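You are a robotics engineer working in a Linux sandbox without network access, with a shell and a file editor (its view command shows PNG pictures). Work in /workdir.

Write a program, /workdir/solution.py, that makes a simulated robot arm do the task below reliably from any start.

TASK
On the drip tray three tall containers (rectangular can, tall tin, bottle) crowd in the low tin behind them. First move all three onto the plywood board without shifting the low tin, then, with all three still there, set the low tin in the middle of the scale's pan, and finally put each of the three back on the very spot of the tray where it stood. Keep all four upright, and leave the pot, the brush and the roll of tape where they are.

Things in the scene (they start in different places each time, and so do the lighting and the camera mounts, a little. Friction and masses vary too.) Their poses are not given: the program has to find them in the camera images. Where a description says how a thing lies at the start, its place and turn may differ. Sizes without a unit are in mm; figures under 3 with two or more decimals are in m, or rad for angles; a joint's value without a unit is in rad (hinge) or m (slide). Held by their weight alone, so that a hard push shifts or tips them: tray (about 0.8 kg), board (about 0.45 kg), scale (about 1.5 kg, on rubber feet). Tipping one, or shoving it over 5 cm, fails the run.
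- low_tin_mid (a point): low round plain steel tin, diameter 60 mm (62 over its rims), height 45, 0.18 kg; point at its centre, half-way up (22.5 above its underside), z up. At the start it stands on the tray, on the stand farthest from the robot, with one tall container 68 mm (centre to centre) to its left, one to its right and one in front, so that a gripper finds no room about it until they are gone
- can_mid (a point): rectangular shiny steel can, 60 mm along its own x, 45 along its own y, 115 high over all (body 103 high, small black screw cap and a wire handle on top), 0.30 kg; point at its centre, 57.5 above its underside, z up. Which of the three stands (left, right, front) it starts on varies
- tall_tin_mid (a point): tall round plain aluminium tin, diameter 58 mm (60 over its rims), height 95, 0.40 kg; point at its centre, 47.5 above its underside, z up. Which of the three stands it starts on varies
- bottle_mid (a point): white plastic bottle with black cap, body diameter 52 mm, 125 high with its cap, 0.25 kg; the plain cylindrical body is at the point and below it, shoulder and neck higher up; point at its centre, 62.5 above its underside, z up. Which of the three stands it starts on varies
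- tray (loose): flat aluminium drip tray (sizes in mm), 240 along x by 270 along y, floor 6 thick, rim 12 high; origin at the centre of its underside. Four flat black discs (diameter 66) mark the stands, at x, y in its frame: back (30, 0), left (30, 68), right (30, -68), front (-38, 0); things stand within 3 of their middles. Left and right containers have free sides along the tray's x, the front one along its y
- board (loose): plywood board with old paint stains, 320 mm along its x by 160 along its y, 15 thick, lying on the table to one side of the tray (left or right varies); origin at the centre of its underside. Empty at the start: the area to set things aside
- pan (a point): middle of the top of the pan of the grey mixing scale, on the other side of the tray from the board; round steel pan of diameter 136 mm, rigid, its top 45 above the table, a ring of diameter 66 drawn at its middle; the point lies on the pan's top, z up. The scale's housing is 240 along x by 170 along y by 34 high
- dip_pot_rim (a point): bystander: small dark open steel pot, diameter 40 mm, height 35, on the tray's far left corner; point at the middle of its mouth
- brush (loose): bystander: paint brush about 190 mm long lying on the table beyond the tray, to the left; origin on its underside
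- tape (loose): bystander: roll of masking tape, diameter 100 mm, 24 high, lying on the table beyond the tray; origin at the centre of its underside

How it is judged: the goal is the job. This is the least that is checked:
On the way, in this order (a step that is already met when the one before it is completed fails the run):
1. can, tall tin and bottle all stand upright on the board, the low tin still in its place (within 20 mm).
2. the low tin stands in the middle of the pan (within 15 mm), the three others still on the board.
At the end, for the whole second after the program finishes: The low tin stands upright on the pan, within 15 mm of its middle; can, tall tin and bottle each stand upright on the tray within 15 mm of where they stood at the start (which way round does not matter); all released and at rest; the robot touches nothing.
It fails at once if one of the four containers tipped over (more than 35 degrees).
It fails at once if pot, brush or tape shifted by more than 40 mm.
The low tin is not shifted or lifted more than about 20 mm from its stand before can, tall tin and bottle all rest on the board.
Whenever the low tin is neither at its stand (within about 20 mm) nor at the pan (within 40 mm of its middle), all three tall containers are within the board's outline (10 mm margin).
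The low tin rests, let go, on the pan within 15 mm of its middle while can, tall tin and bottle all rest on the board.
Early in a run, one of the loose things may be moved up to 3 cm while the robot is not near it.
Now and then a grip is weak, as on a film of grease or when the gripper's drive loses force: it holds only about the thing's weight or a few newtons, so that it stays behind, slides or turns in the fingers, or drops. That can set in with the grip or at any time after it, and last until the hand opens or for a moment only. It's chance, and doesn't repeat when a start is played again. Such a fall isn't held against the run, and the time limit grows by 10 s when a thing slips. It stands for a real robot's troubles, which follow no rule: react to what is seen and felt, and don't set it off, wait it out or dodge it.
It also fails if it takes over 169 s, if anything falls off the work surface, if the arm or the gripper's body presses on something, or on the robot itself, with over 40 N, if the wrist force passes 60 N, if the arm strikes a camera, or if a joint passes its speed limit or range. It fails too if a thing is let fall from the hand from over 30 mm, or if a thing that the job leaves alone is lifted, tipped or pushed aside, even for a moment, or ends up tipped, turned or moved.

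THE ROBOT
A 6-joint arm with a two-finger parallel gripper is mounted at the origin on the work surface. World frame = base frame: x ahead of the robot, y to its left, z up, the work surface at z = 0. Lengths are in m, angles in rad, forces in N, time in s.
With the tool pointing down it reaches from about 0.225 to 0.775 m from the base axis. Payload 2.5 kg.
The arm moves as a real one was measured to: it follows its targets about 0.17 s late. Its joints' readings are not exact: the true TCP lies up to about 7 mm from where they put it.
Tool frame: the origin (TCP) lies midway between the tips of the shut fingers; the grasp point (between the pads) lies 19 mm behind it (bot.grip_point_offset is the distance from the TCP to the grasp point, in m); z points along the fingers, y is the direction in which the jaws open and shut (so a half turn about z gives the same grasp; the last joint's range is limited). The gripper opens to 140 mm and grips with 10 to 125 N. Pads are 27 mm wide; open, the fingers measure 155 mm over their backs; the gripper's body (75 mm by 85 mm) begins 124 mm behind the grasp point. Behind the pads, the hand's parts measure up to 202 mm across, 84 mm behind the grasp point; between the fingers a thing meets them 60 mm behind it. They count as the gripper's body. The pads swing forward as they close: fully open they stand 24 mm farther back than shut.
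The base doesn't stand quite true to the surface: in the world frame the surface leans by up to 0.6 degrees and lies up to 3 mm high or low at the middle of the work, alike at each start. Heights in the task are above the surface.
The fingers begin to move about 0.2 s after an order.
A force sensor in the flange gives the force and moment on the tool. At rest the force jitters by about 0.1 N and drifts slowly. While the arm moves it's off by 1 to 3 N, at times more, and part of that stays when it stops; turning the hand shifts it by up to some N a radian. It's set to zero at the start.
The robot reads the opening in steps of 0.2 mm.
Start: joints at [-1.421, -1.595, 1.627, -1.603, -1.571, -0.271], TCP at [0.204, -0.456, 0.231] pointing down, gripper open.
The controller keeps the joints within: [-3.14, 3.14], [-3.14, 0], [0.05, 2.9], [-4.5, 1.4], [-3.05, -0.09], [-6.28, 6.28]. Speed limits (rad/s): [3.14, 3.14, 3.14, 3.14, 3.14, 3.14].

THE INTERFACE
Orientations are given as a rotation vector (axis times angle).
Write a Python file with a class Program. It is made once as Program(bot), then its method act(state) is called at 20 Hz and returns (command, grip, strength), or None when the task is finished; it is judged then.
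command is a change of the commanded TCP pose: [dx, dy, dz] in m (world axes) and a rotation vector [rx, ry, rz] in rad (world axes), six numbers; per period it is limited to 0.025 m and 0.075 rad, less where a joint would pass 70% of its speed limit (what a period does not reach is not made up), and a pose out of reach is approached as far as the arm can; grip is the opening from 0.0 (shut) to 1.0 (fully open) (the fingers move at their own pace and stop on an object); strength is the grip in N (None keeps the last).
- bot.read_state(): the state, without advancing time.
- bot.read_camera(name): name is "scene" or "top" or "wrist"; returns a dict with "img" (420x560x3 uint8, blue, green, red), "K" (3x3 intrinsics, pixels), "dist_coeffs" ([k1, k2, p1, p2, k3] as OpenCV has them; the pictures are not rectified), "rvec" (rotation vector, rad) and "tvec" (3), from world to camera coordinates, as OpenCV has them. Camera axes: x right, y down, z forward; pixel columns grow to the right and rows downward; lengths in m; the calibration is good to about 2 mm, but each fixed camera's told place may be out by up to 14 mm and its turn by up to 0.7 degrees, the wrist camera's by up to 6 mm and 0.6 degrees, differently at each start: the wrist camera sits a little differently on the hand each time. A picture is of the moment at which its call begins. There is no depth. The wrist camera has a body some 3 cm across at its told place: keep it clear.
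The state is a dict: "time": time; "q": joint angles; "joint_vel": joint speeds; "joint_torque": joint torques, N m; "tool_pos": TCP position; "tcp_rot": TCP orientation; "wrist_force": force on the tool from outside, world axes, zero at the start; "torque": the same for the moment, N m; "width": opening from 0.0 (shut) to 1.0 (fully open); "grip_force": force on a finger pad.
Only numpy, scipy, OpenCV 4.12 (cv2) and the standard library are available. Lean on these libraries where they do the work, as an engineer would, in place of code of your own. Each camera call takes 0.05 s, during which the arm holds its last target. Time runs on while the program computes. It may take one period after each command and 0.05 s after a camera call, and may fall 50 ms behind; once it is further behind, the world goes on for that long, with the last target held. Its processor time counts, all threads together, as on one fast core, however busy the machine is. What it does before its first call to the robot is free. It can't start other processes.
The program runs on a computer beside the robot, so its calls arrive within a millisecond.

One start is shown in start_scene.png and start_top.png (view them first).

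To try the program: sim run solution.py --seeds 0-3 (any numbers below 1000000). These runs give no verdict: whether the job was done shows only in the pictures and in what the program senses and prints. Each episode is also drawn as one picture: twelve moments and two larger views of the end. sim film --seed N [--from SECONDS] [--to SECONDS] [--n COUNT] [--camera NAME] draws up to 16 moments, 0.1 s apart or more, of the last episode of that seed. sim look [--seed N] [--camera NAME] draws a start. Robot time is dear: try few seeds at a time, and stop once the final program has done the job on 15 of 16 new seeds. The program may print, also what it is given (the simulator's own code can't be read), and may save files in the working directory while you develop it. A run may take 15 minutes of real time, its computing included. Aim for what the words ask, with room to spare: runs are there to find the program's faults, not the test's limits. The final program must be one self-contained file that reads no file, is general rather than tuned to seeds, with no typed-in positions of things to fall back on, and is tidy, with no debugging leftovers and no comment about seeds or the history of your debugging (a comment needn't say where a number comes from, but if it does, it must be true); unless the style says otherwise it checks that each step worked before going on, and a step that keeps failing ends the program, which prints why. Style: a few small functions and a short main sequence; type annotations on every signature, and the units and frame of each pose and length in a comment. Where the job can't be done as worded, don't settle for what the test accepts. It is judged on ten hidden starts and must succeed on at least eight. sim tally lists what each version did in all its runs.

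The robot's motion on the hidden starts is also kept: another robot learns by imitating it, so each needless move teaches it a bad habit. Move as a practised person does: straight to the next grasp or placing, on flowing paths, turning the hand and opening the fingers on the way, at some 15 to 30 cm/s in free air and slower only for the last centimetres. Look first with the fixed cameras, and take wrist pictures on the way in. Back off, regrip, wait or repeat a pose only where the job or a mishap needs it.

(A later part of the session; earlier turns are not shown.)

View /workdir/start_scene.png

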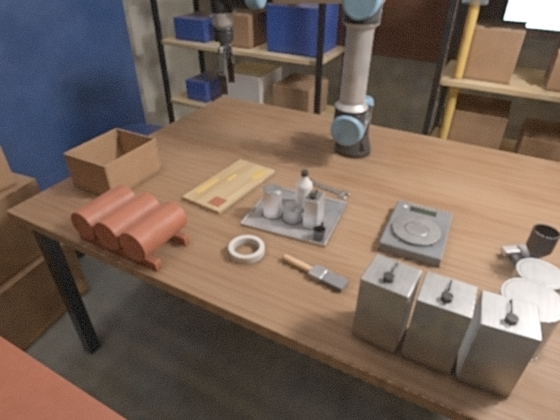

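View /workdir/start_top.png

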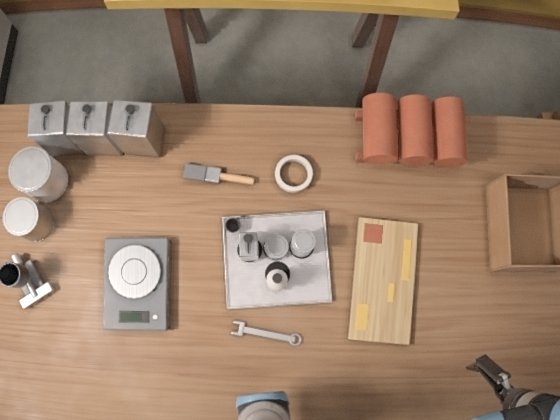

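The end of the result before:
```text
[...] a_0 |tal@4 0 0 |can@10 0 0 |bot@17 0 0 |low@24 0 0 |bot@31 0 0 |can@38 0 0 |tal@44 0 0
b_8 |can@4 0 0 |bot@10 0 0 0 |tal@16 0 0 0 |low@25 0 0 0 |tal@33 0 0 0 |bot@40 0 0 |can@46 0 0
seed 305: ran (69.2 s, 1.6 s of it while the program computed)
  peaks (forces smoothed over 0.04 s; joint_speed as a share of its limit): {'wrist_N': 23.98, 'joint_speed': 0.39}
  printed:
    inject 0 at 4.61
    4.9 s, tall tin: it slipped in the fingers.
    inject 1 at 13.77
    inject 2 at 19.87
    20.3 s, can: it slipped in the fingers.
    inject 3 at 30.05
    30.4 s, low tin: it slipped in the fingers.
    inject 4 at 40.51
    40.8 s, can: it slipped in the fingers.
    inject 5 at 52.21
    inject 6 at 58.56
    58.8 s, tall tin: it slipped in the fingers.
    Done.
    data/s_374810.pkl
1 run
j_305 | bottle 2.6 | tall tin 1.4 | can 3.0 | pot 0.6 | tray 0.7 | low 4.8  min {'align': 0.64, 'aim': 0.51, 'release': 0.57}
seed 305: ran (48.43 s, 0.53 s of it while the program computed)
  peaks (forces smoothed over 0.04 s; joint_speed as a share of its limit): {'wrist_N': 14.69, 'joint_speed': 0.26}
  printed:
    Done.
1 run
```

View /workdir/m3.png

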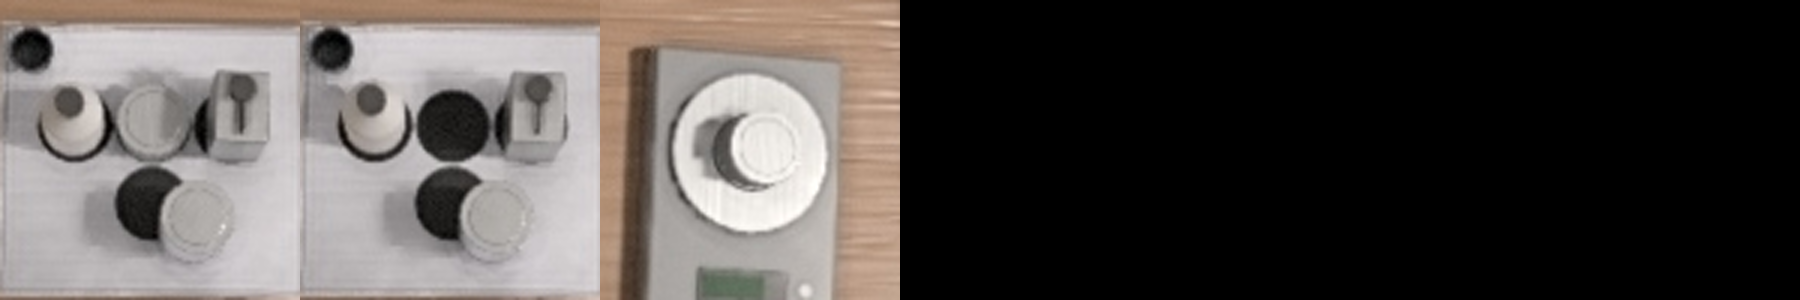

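```bash
cd /workdir; export OMP_NUM_THREADS=1 OPENBLAS_NUM_THREADS=1; md5sum solution.py; sim run solution.py --seeds 400-407 | tee r3.txt | grep -v -E "drawn|printed"; python3 end.py r3.txt
```

View /workdir/m.png

View /workdir/m2.png

```text
e27e201832833c17bcf2be73571b5dfc  solution.py
seed 400: ran (48.72 s, 0.67 s of it while the program computed)
  peaks (forces smoothed over 0.04 s; joint_speed as a share of its limit): {'wrist_N': 16.74, 'joint_speed': 0.21}
    Done.
seed 401: ran (50.83 s, 0.62 s of it while the program computed)
  peaks (forces smoothed over 0.04 s; joint_speed as a share of its limit): {'wrist_N': 10.82, 'joint_speed': 0.21}
    Done.
seed 402: ran (49.48 s, 0.53 s of it while the program computed)
  peaks (forces smoothed over 0.04 s; joint_speed as a share of its limit): {'wrist_N': 12.48, 'joint_speed': 0.28}
    Done.
seed 403: ran (49.49 s, 0.69 s of it while the program computed)
  peaks (forces smoothed over 0.04 s; joint_speed as a share of its limit): {'wrist_N': 15.36, 'joint_speed': 0.24}
    Done.
seed 404: ran (49.6 s, 0.75 s of it while the program computed)
  peaks (forces smoothed over 0.04 s; joint_speed as a share of its limit): {'wrist_N': 13.92, 'joint_speed': 0.38}
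    Done.
seed 405: ran (49.76 s, 0.66 s of it while the program computed)
  peaks (forces smoothed over 0.04 s; joint_speed as a share of its limit): {'wrist_N': 12.45, 'joint_speed': 0.36}
    Done.
seed 406: ran (49.47 s, 0.67 s of it while the program computed)
  peaks (forces smoothed over 0.04 s; joint_speed as a share of its limit): {'wrist_N': 13.99, 'joint_speed': 0.21}
    Done.
seed 407: ran (48.92 s, 0.62 s of it while the program computed)
  peaks (forces smoothed over 0.04 s; joint_speed as a share of its limit): {'wrist_N': 11.68, 'joint_speed': 0.32}
    Done.
8 run
400 dz -22 | bottle 0.9 (0.73) | can 2.6 (0.71) | tall tin 2.9 (0.54) | f 0.86 | low 7.2 (0.91,0.50)
401 dz -20 | bottle 5.5 (0.72) | can 1.7 (0.66) | tall tin 3.9 (0.58) | f 0.85 | low 6.7 (0.89,0.50)
402 dz -25 | can 4.6 (0.27) | tall tin 2.7 (0.48) | bottle 2.1 (0.79) | f 0.86 | low 6.8 (0.80,0.58)
403 dz -23 | can 3.0 (0.27) | bottle 4.4 (0.75) | tall tin 2.4 (0.61) | f 0.85 | low 6.6 (0.82,0.49)
404 dz -18 | bottle 1.2 (0.79) | tall tin 6.3 (0.58) | can 4.8 (0.30) | f 0.86 | low 6.1 (0.82,0.50)
405 dz -22 | bottle 6.2 (0.60) | can 4.1 (0.22) | tall tin 5.8 (0.49) | f 0.86 | low 3.6 (0.84,0.60)
406 dz -23 | bottle 5.8 (0.71) | can 3.5 (0.67) | tall tin 5.4 (0.52) | f 0.86 | low 4.6 (0.81,0.50)
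407 dz -22 | bottle 5.2 (0.67) | tall tin 4.5 (0.37) | can 5.7 (0.31) | f 0.85 | low 4.6 (0.85,0.59)
```

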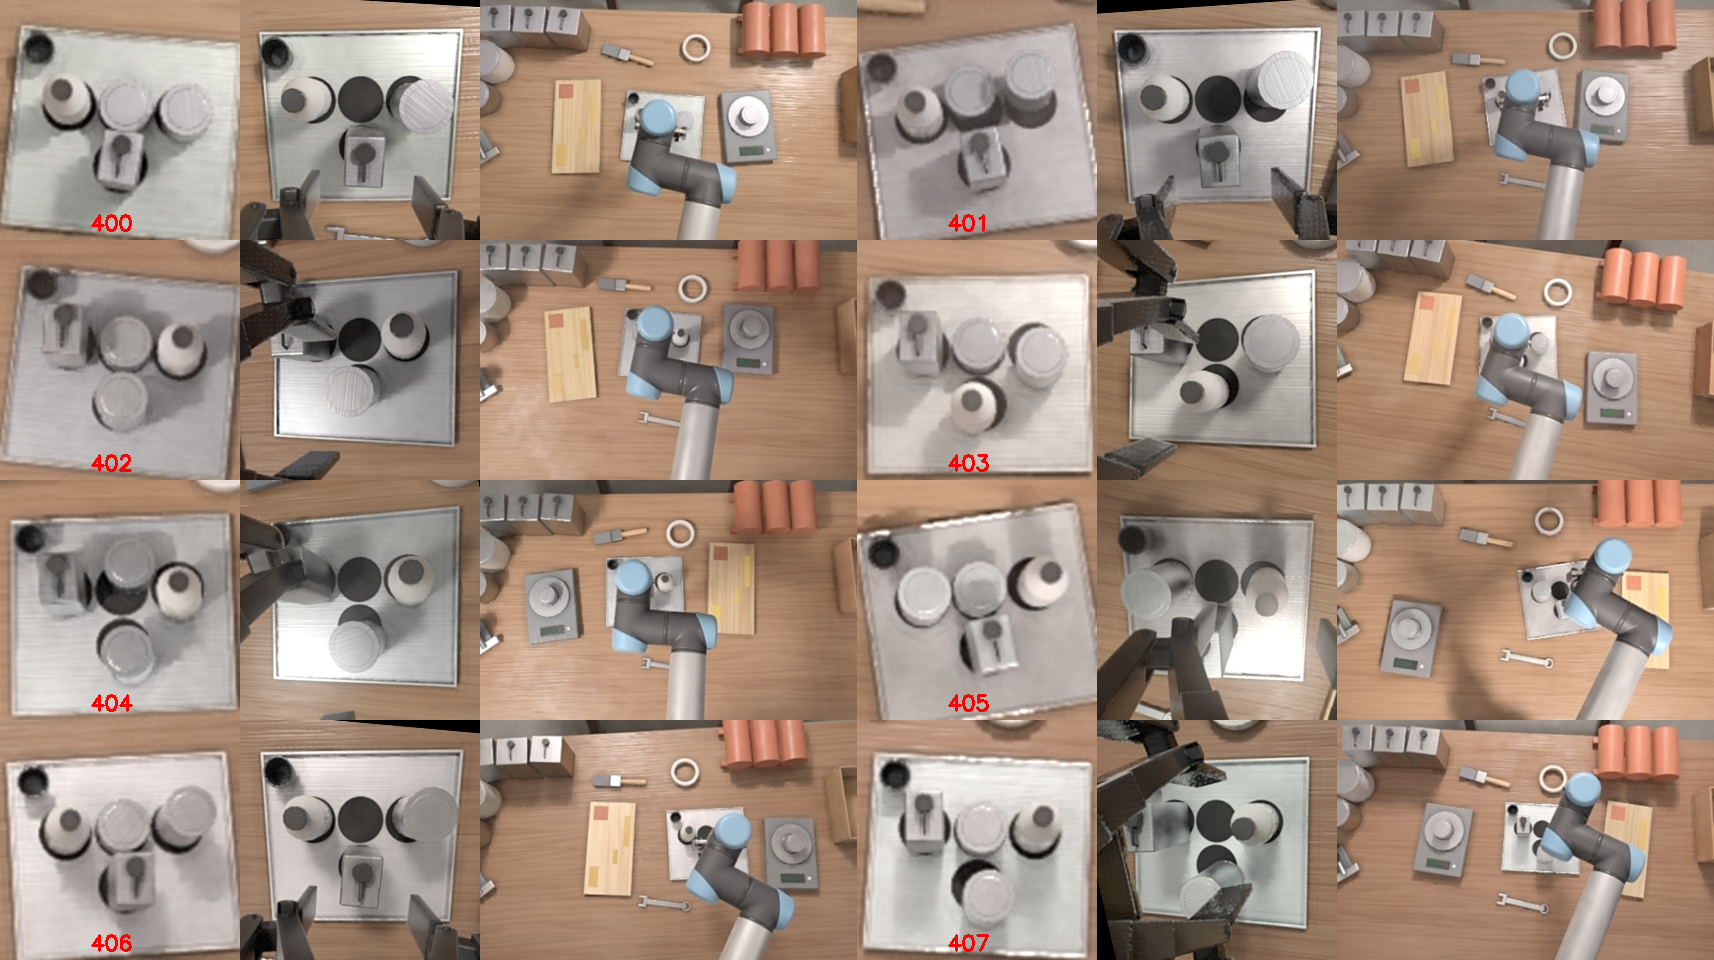

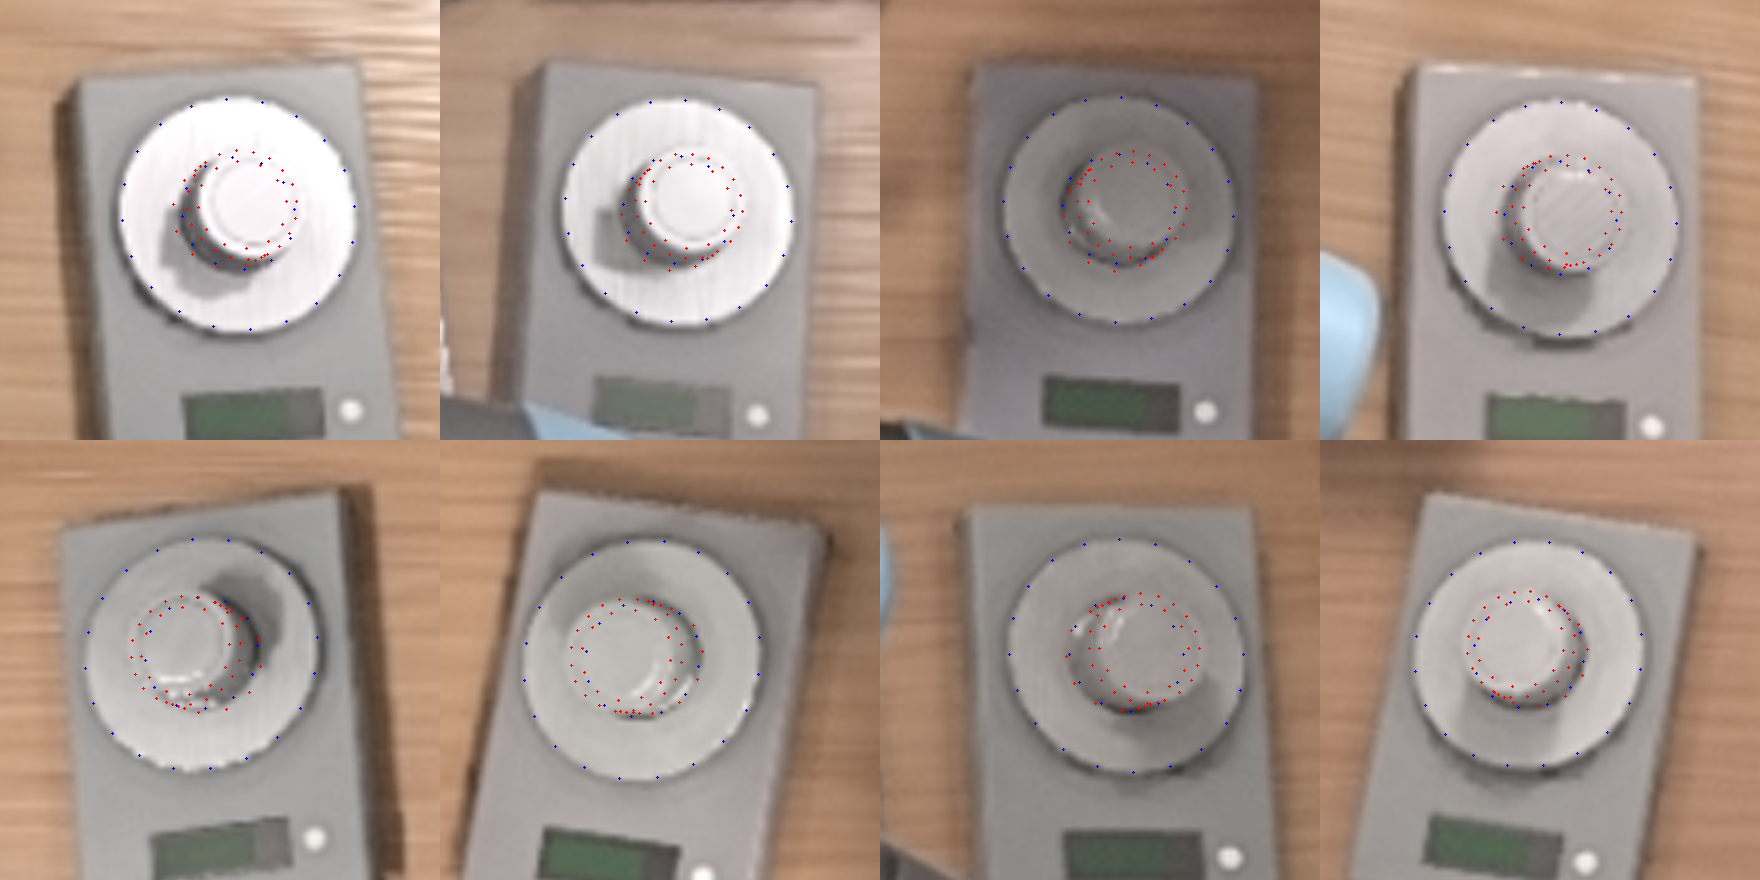

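```bash
cd /workdir; md5sum solution.py; export OMP_NUM_THREADS=1 OPENBLAS_NUM_THREADS=1; sim run solution.py --seeds 408-415 | tee r4.txt | grep -v -E "drawn|printed"; python3 end.py r4.txt
```

```text
e27e201832833c17bcf2be73571b5dfc  solution.py
seed 408: ran (50.73 s, 0.63 s of it while the program computed)
  peaks (forces smoothed over 0.04 s; joint_speed as a share of its limit): {'wrist_N': 15.93, 'joint_speed': 0.23}
    Done.
seed 409: ran (49.29 s, 0.64 s of it while the program computed)
  peaks (forces smoothed over 0.04 s; joint_speed as a share of its limit): {'wrist_N': 12.09, 'joint_speed': 0.31}
    Done.
seed 410: ran (48.94 s, 0.44 s of it while the program computed)
  peaks (forces smoothed over 0.04 s; joint_speed as a share of its limit): {'wrist_N': 13.8, 'joint_speed': 0.27}
    Done.
seed 411: ran (47.61 s, 0.71 s of it while the program computed)
  peaks (forces smoothed over 0.04 s; joint_speed as a share of its limit): {'wrist_N': 11.68, 'joint_speed': 0.2}
    Done.
seed 412: ran (49.37 s, 0.72 s of it while the program computed)
  peaks (forces smoothed over 0.04 s; joint_speed as a share of its limit): {'wrist_N': 14.0, 'joint_speed': 0.31}
    Done.
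seed 413: ran (51.22 s, 1.02 s of it while the program computed)
  peaks (forces smoothed over 0.04 s; joint_speed as a share of its limit): {'wrist_N': 10.08, 'joint_speed': 0.34}
    Done.
seed 414: ran (51.98 s, 0.98 s of it while the program computed)
  peaks (forces smoothed over 0.04 s; joint_speed as a share of its limit): {'wrist_N': 13.48, 'joint_speed': 0.2}
    24.2 s, low tin: the grip gave way.
    Done.
seed 415: ran (50.12 s, 0.57 s of it while the program computed)
  peaks (forces smoothed over 0.04 s; joint_speed as a share of its limit): {'wrist_N': 12.05, 'joint_speed': 0.2}
    23.5 s, low tin: the grip gave way.
    Done.
8 run
408 dz -21 | can 4.5 (0.53) | tall tin 2.9 (0.52) | bottle 5.0 (0.68) | f 0.85 | low 2.9 (0.80,0.59)
409 dz -24 | bottle 0.9 (0.65) | tall tin 3.6 (0.28) | can 0.2 (0.37) | f 0.86 | low 7.1 (0.88,0.57)
410 dz -23 | can 8.3 (0.28) | bottle 3.0 (0.74) | tall tin 2.7 (0.54) | f 0.85 | low 5.3 (0.81,0.53)
411 dz -17 | bottle 2.3 (0.31) | tall tin 2.5 (0.57) | can 3.0 (0.73) | f 0.92 | low 7.8 (0.81,0.50)
412 dz -17 | can 8.1 (0.31) | bottle 9.9 (0.70) | tall tin 9.8 (0.44) | f 0.86 | low 10.5 (0.74,0.60)
413 dz -23 | tall tin 6.0 (0.63) | bottle 1.7 (0.72) | can 4.1 (0.78) | f 0.85 | low 7.1 (0.90,0.46)
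414 dz 19 | bottle 21.0 (0.37) | can 20.3 (0.30) | tall tin 26.1 (0.18) | f 0.85 | low 1.6 (0.85,0.58)
415 dz -25 | bottle 4.6 (0.65) | can 6.4 (0.74) | tall tin 1.2 (0.54) | f 0.85 | low 8.7 (0.86,0.63)
```

View /workdir/m.png

View /workdir/m2.png

```bash
cd /workdir; cat end.py; cat r4.txt | grep -E "414|412"
```

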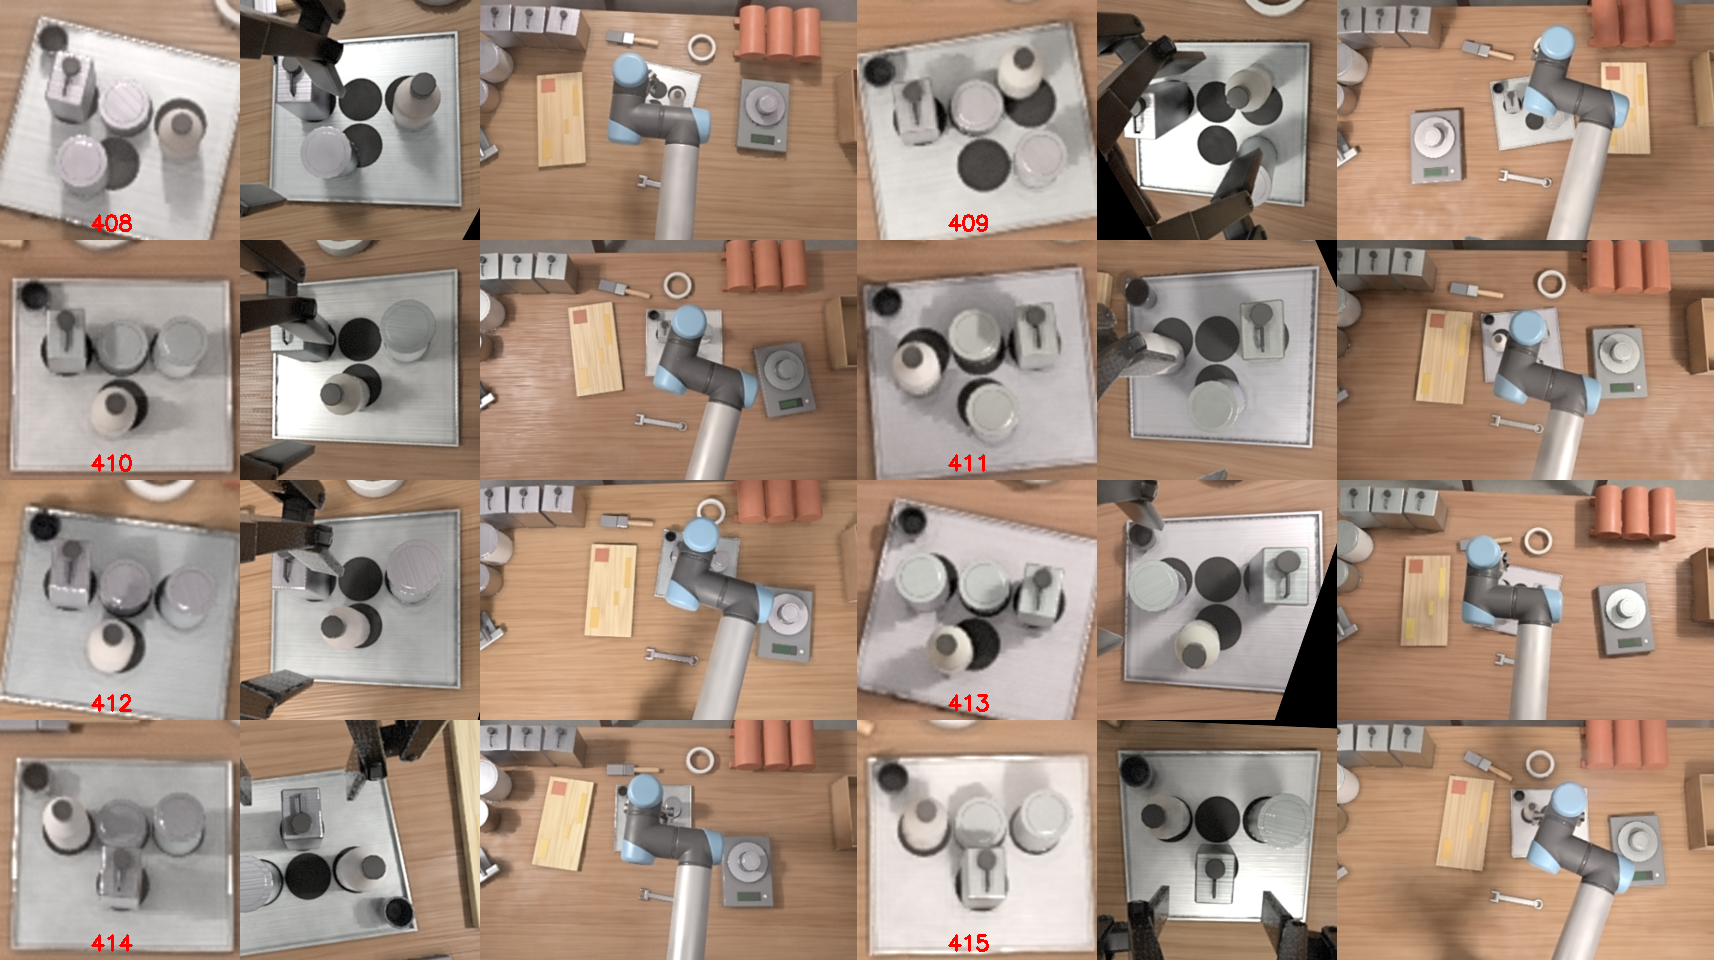

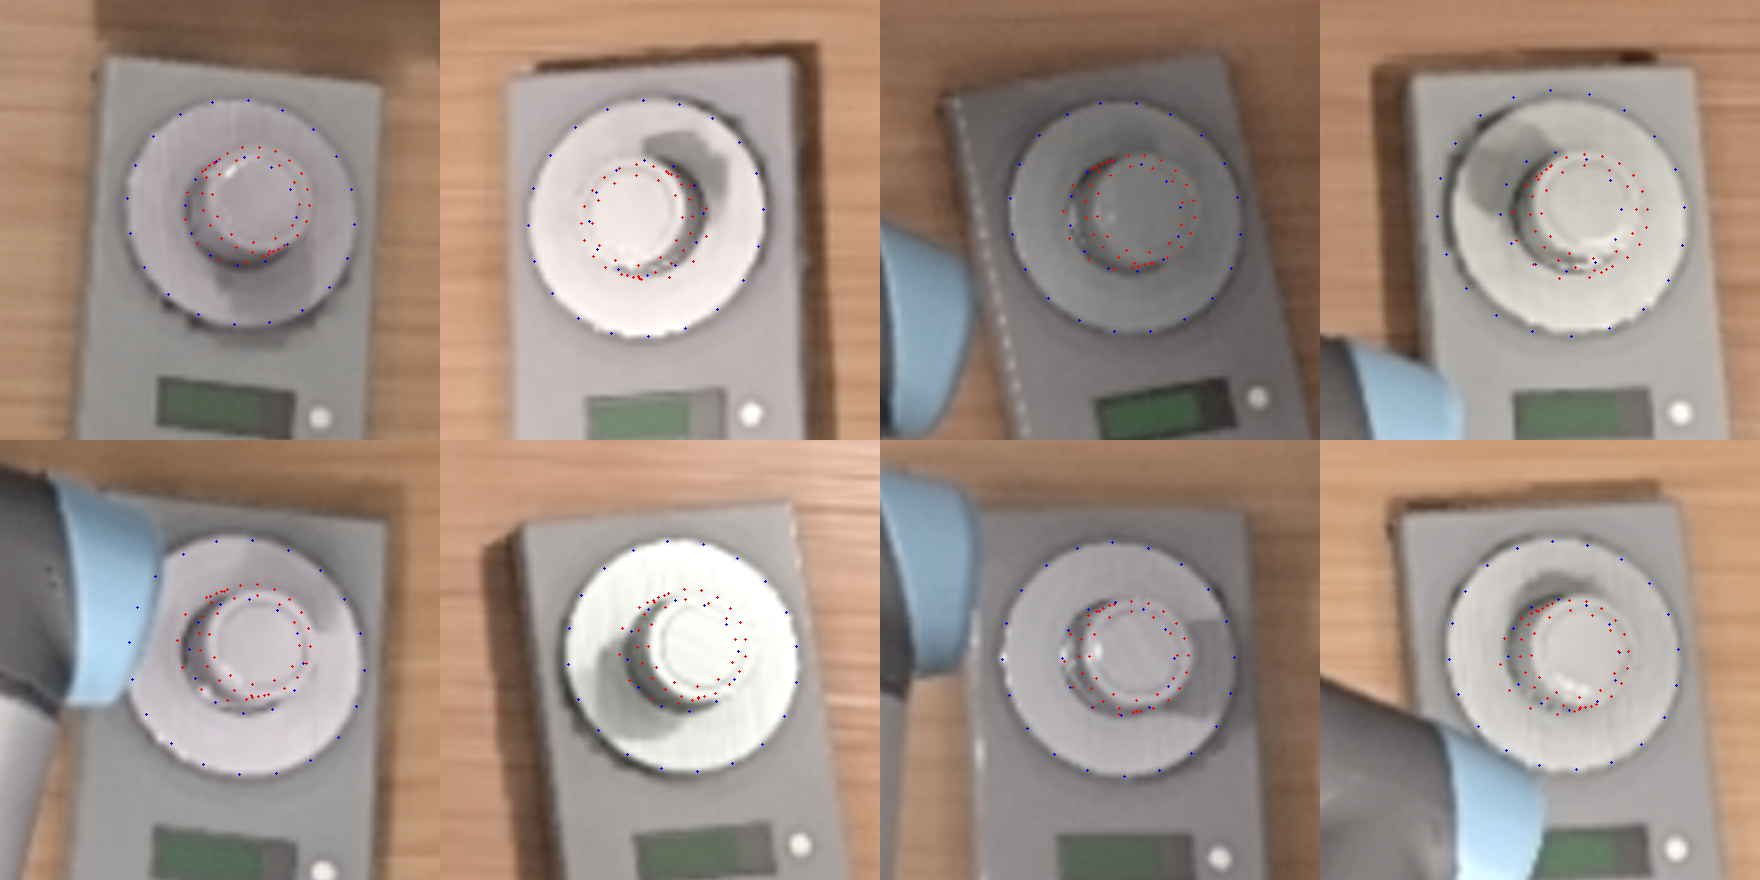

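```text
# compares the end pictures of a film with the start picture
from ut import *
import solution as S, sys, re, subprocess, os
P=load('sc_0')[0]; c0=P[0][2]; w0=P[2][2]; st0=P[2][1]; I=[]; Z=[]
for s,f in re.findall(r'seed (\d+) drawn, picture: (\S+)',open(sys.argv[1]).read()):
    if not os.path.exists(f'starts_{s}.png'): os.rename(subprocess.check_output(['sim','look','--seed',s,'--camera','top'],text=True).split()[1],f'starts_{s}.png')
    a=cv2.imread(f'starts_{s}.png'); os.remove(f'starts_{s}.png'); F=cv2.imread(f)[-450:]; w,t=(cv2.resize(x,(560,420),interpolation=cv2.INTER_AREA) for x in (F[:,:600],F[:,600:]))
    va,vt=(S.View(dict(c0,img=x),np.zeros(3)) for x in (a,t)); sc=S.Scene(None); sc.find_supports(va); sc.find_containers(va)
    class B:
        read_state=lambda s: st0
    vw=S.View(dict(w0,img=w),np.zeros(3)); h=S.hand_pose(st0,-1); first=S.clearing_order(sc)[0]; loc={k:S.to_local(sc.tray.pose,k.pose) for k in sc.tall}
    T=S.replace(sc.tray,edges=lambda e:S.tray_edges(S.UP*.1)); best=(None,-1)
    for y in np.arange(0,6.283,.1):
        g=np.r_[h[:2]-(S.spin(y)@loc[first][:3])[:2],h[2]-.185,y]; r=S.locate(T,g,vw,(.016,.016,0,.05),3); best=max(best,r,key=lambda r:r[1])
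    tr=S.locate(T,best[0],vw,(.006,.006,.025,.02),1.5)[0]; o=s+f' dz {(tr[2]-best[0][2])*1000:.0f}'
    for k in sc.tall:
        g=S.to_world(tr,loc[k]); p,q=S.locate(k,g,vw,(.018,.018,0,.15)); o+=f' | {k.name} {S.apart(p,g)*1000:.1f} ({q:.2f})'
    def fit(f):
        K=c0['K'].copy(); K[[0,1],[0,1]]*=f; v=S.View(dict(c0,img=t,K=K,dist_coeffs=np.zeros(5)),np.zeros(3))
        return (*S.locate(S.replace(sc.pan,edges=lambda e:S.ring(.068,.045,40)),sc.pan.pose,v,(.09,.09,0,0)),v,f)
    pan,q,vt,f=max(map(fit,np.arange(.8,1.01,.015)),key=lambda r:r[1]); o+=f' | f {f:.2f}'; p,q2=S.locate(sc.low,S.at_height(pan,.045),vt,(.018,.018,0,0)); o+=f' | low {S.apart(p,pan)*1000:.1f} ({q:.2f},{q2:.2f})'
    print(o)
    z=cv2.resize(t,None,fx=5,fy=5,interpolation=cv2.INTER_CUBIC)
    for th,pp,col in ((sc.pan,pan,(255,0,0)),(sc.low,p,(0,0,255))):
        for u in vt.pixel(S.world_edges(th,pp,vt)[::2,0]): cv2.circle(z,tuple(np.int32((u+.5)*5)),1,col,-1)
    u=np.int32(vt.pixel(pan[:3])[0]*5); Z.append(z[u[1]-220:u[1]+220,u[0]-220:u[0]+220])
    cr=lambda im,v,c:cv2.resize(im[int(v.pixel(c[:3])[0,1])-62:,int(v.pixel(c[:3])[0,0])-56:][:112,:112],(240,240),interpolation=cv2.INTER_CUBIC)
    u=vw.pixel(tr[:3])[0]; d=vw.pixel(S.to_world(tr,np.array([.1,0,0,0]))[:3])[0]-u; M=cv2.getRotationMatrix2D(tuple(map(float,u)),float(np.degrees(np.arctan2(d[1],d[0]))+90),.75); M[:,2]+=120-u
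    x=cr(a,va,sc.tray.pose); cv2.putText(x,s,(90,230),0,.7,(0,0,255),2)
    I+=[x,cv2.warpAffine(w,M,(240,240)),cv2.resize(t[110:390,60:500],(377,240),interpolation=cv2.INTER_AREA)]
tile(I,6)
tile(Z,4,'m2.png')
seed 412: ran (49.37 s, 0.72 s of it while the program computed)
seed 414: ran (51.98 s, 0.98 s of it while the program computed)
seed 412 drawn, picture: /workdir/pics/film_52_412.png
seed 414 drawn, picture: /workdir/pics/film_52_414.png
```

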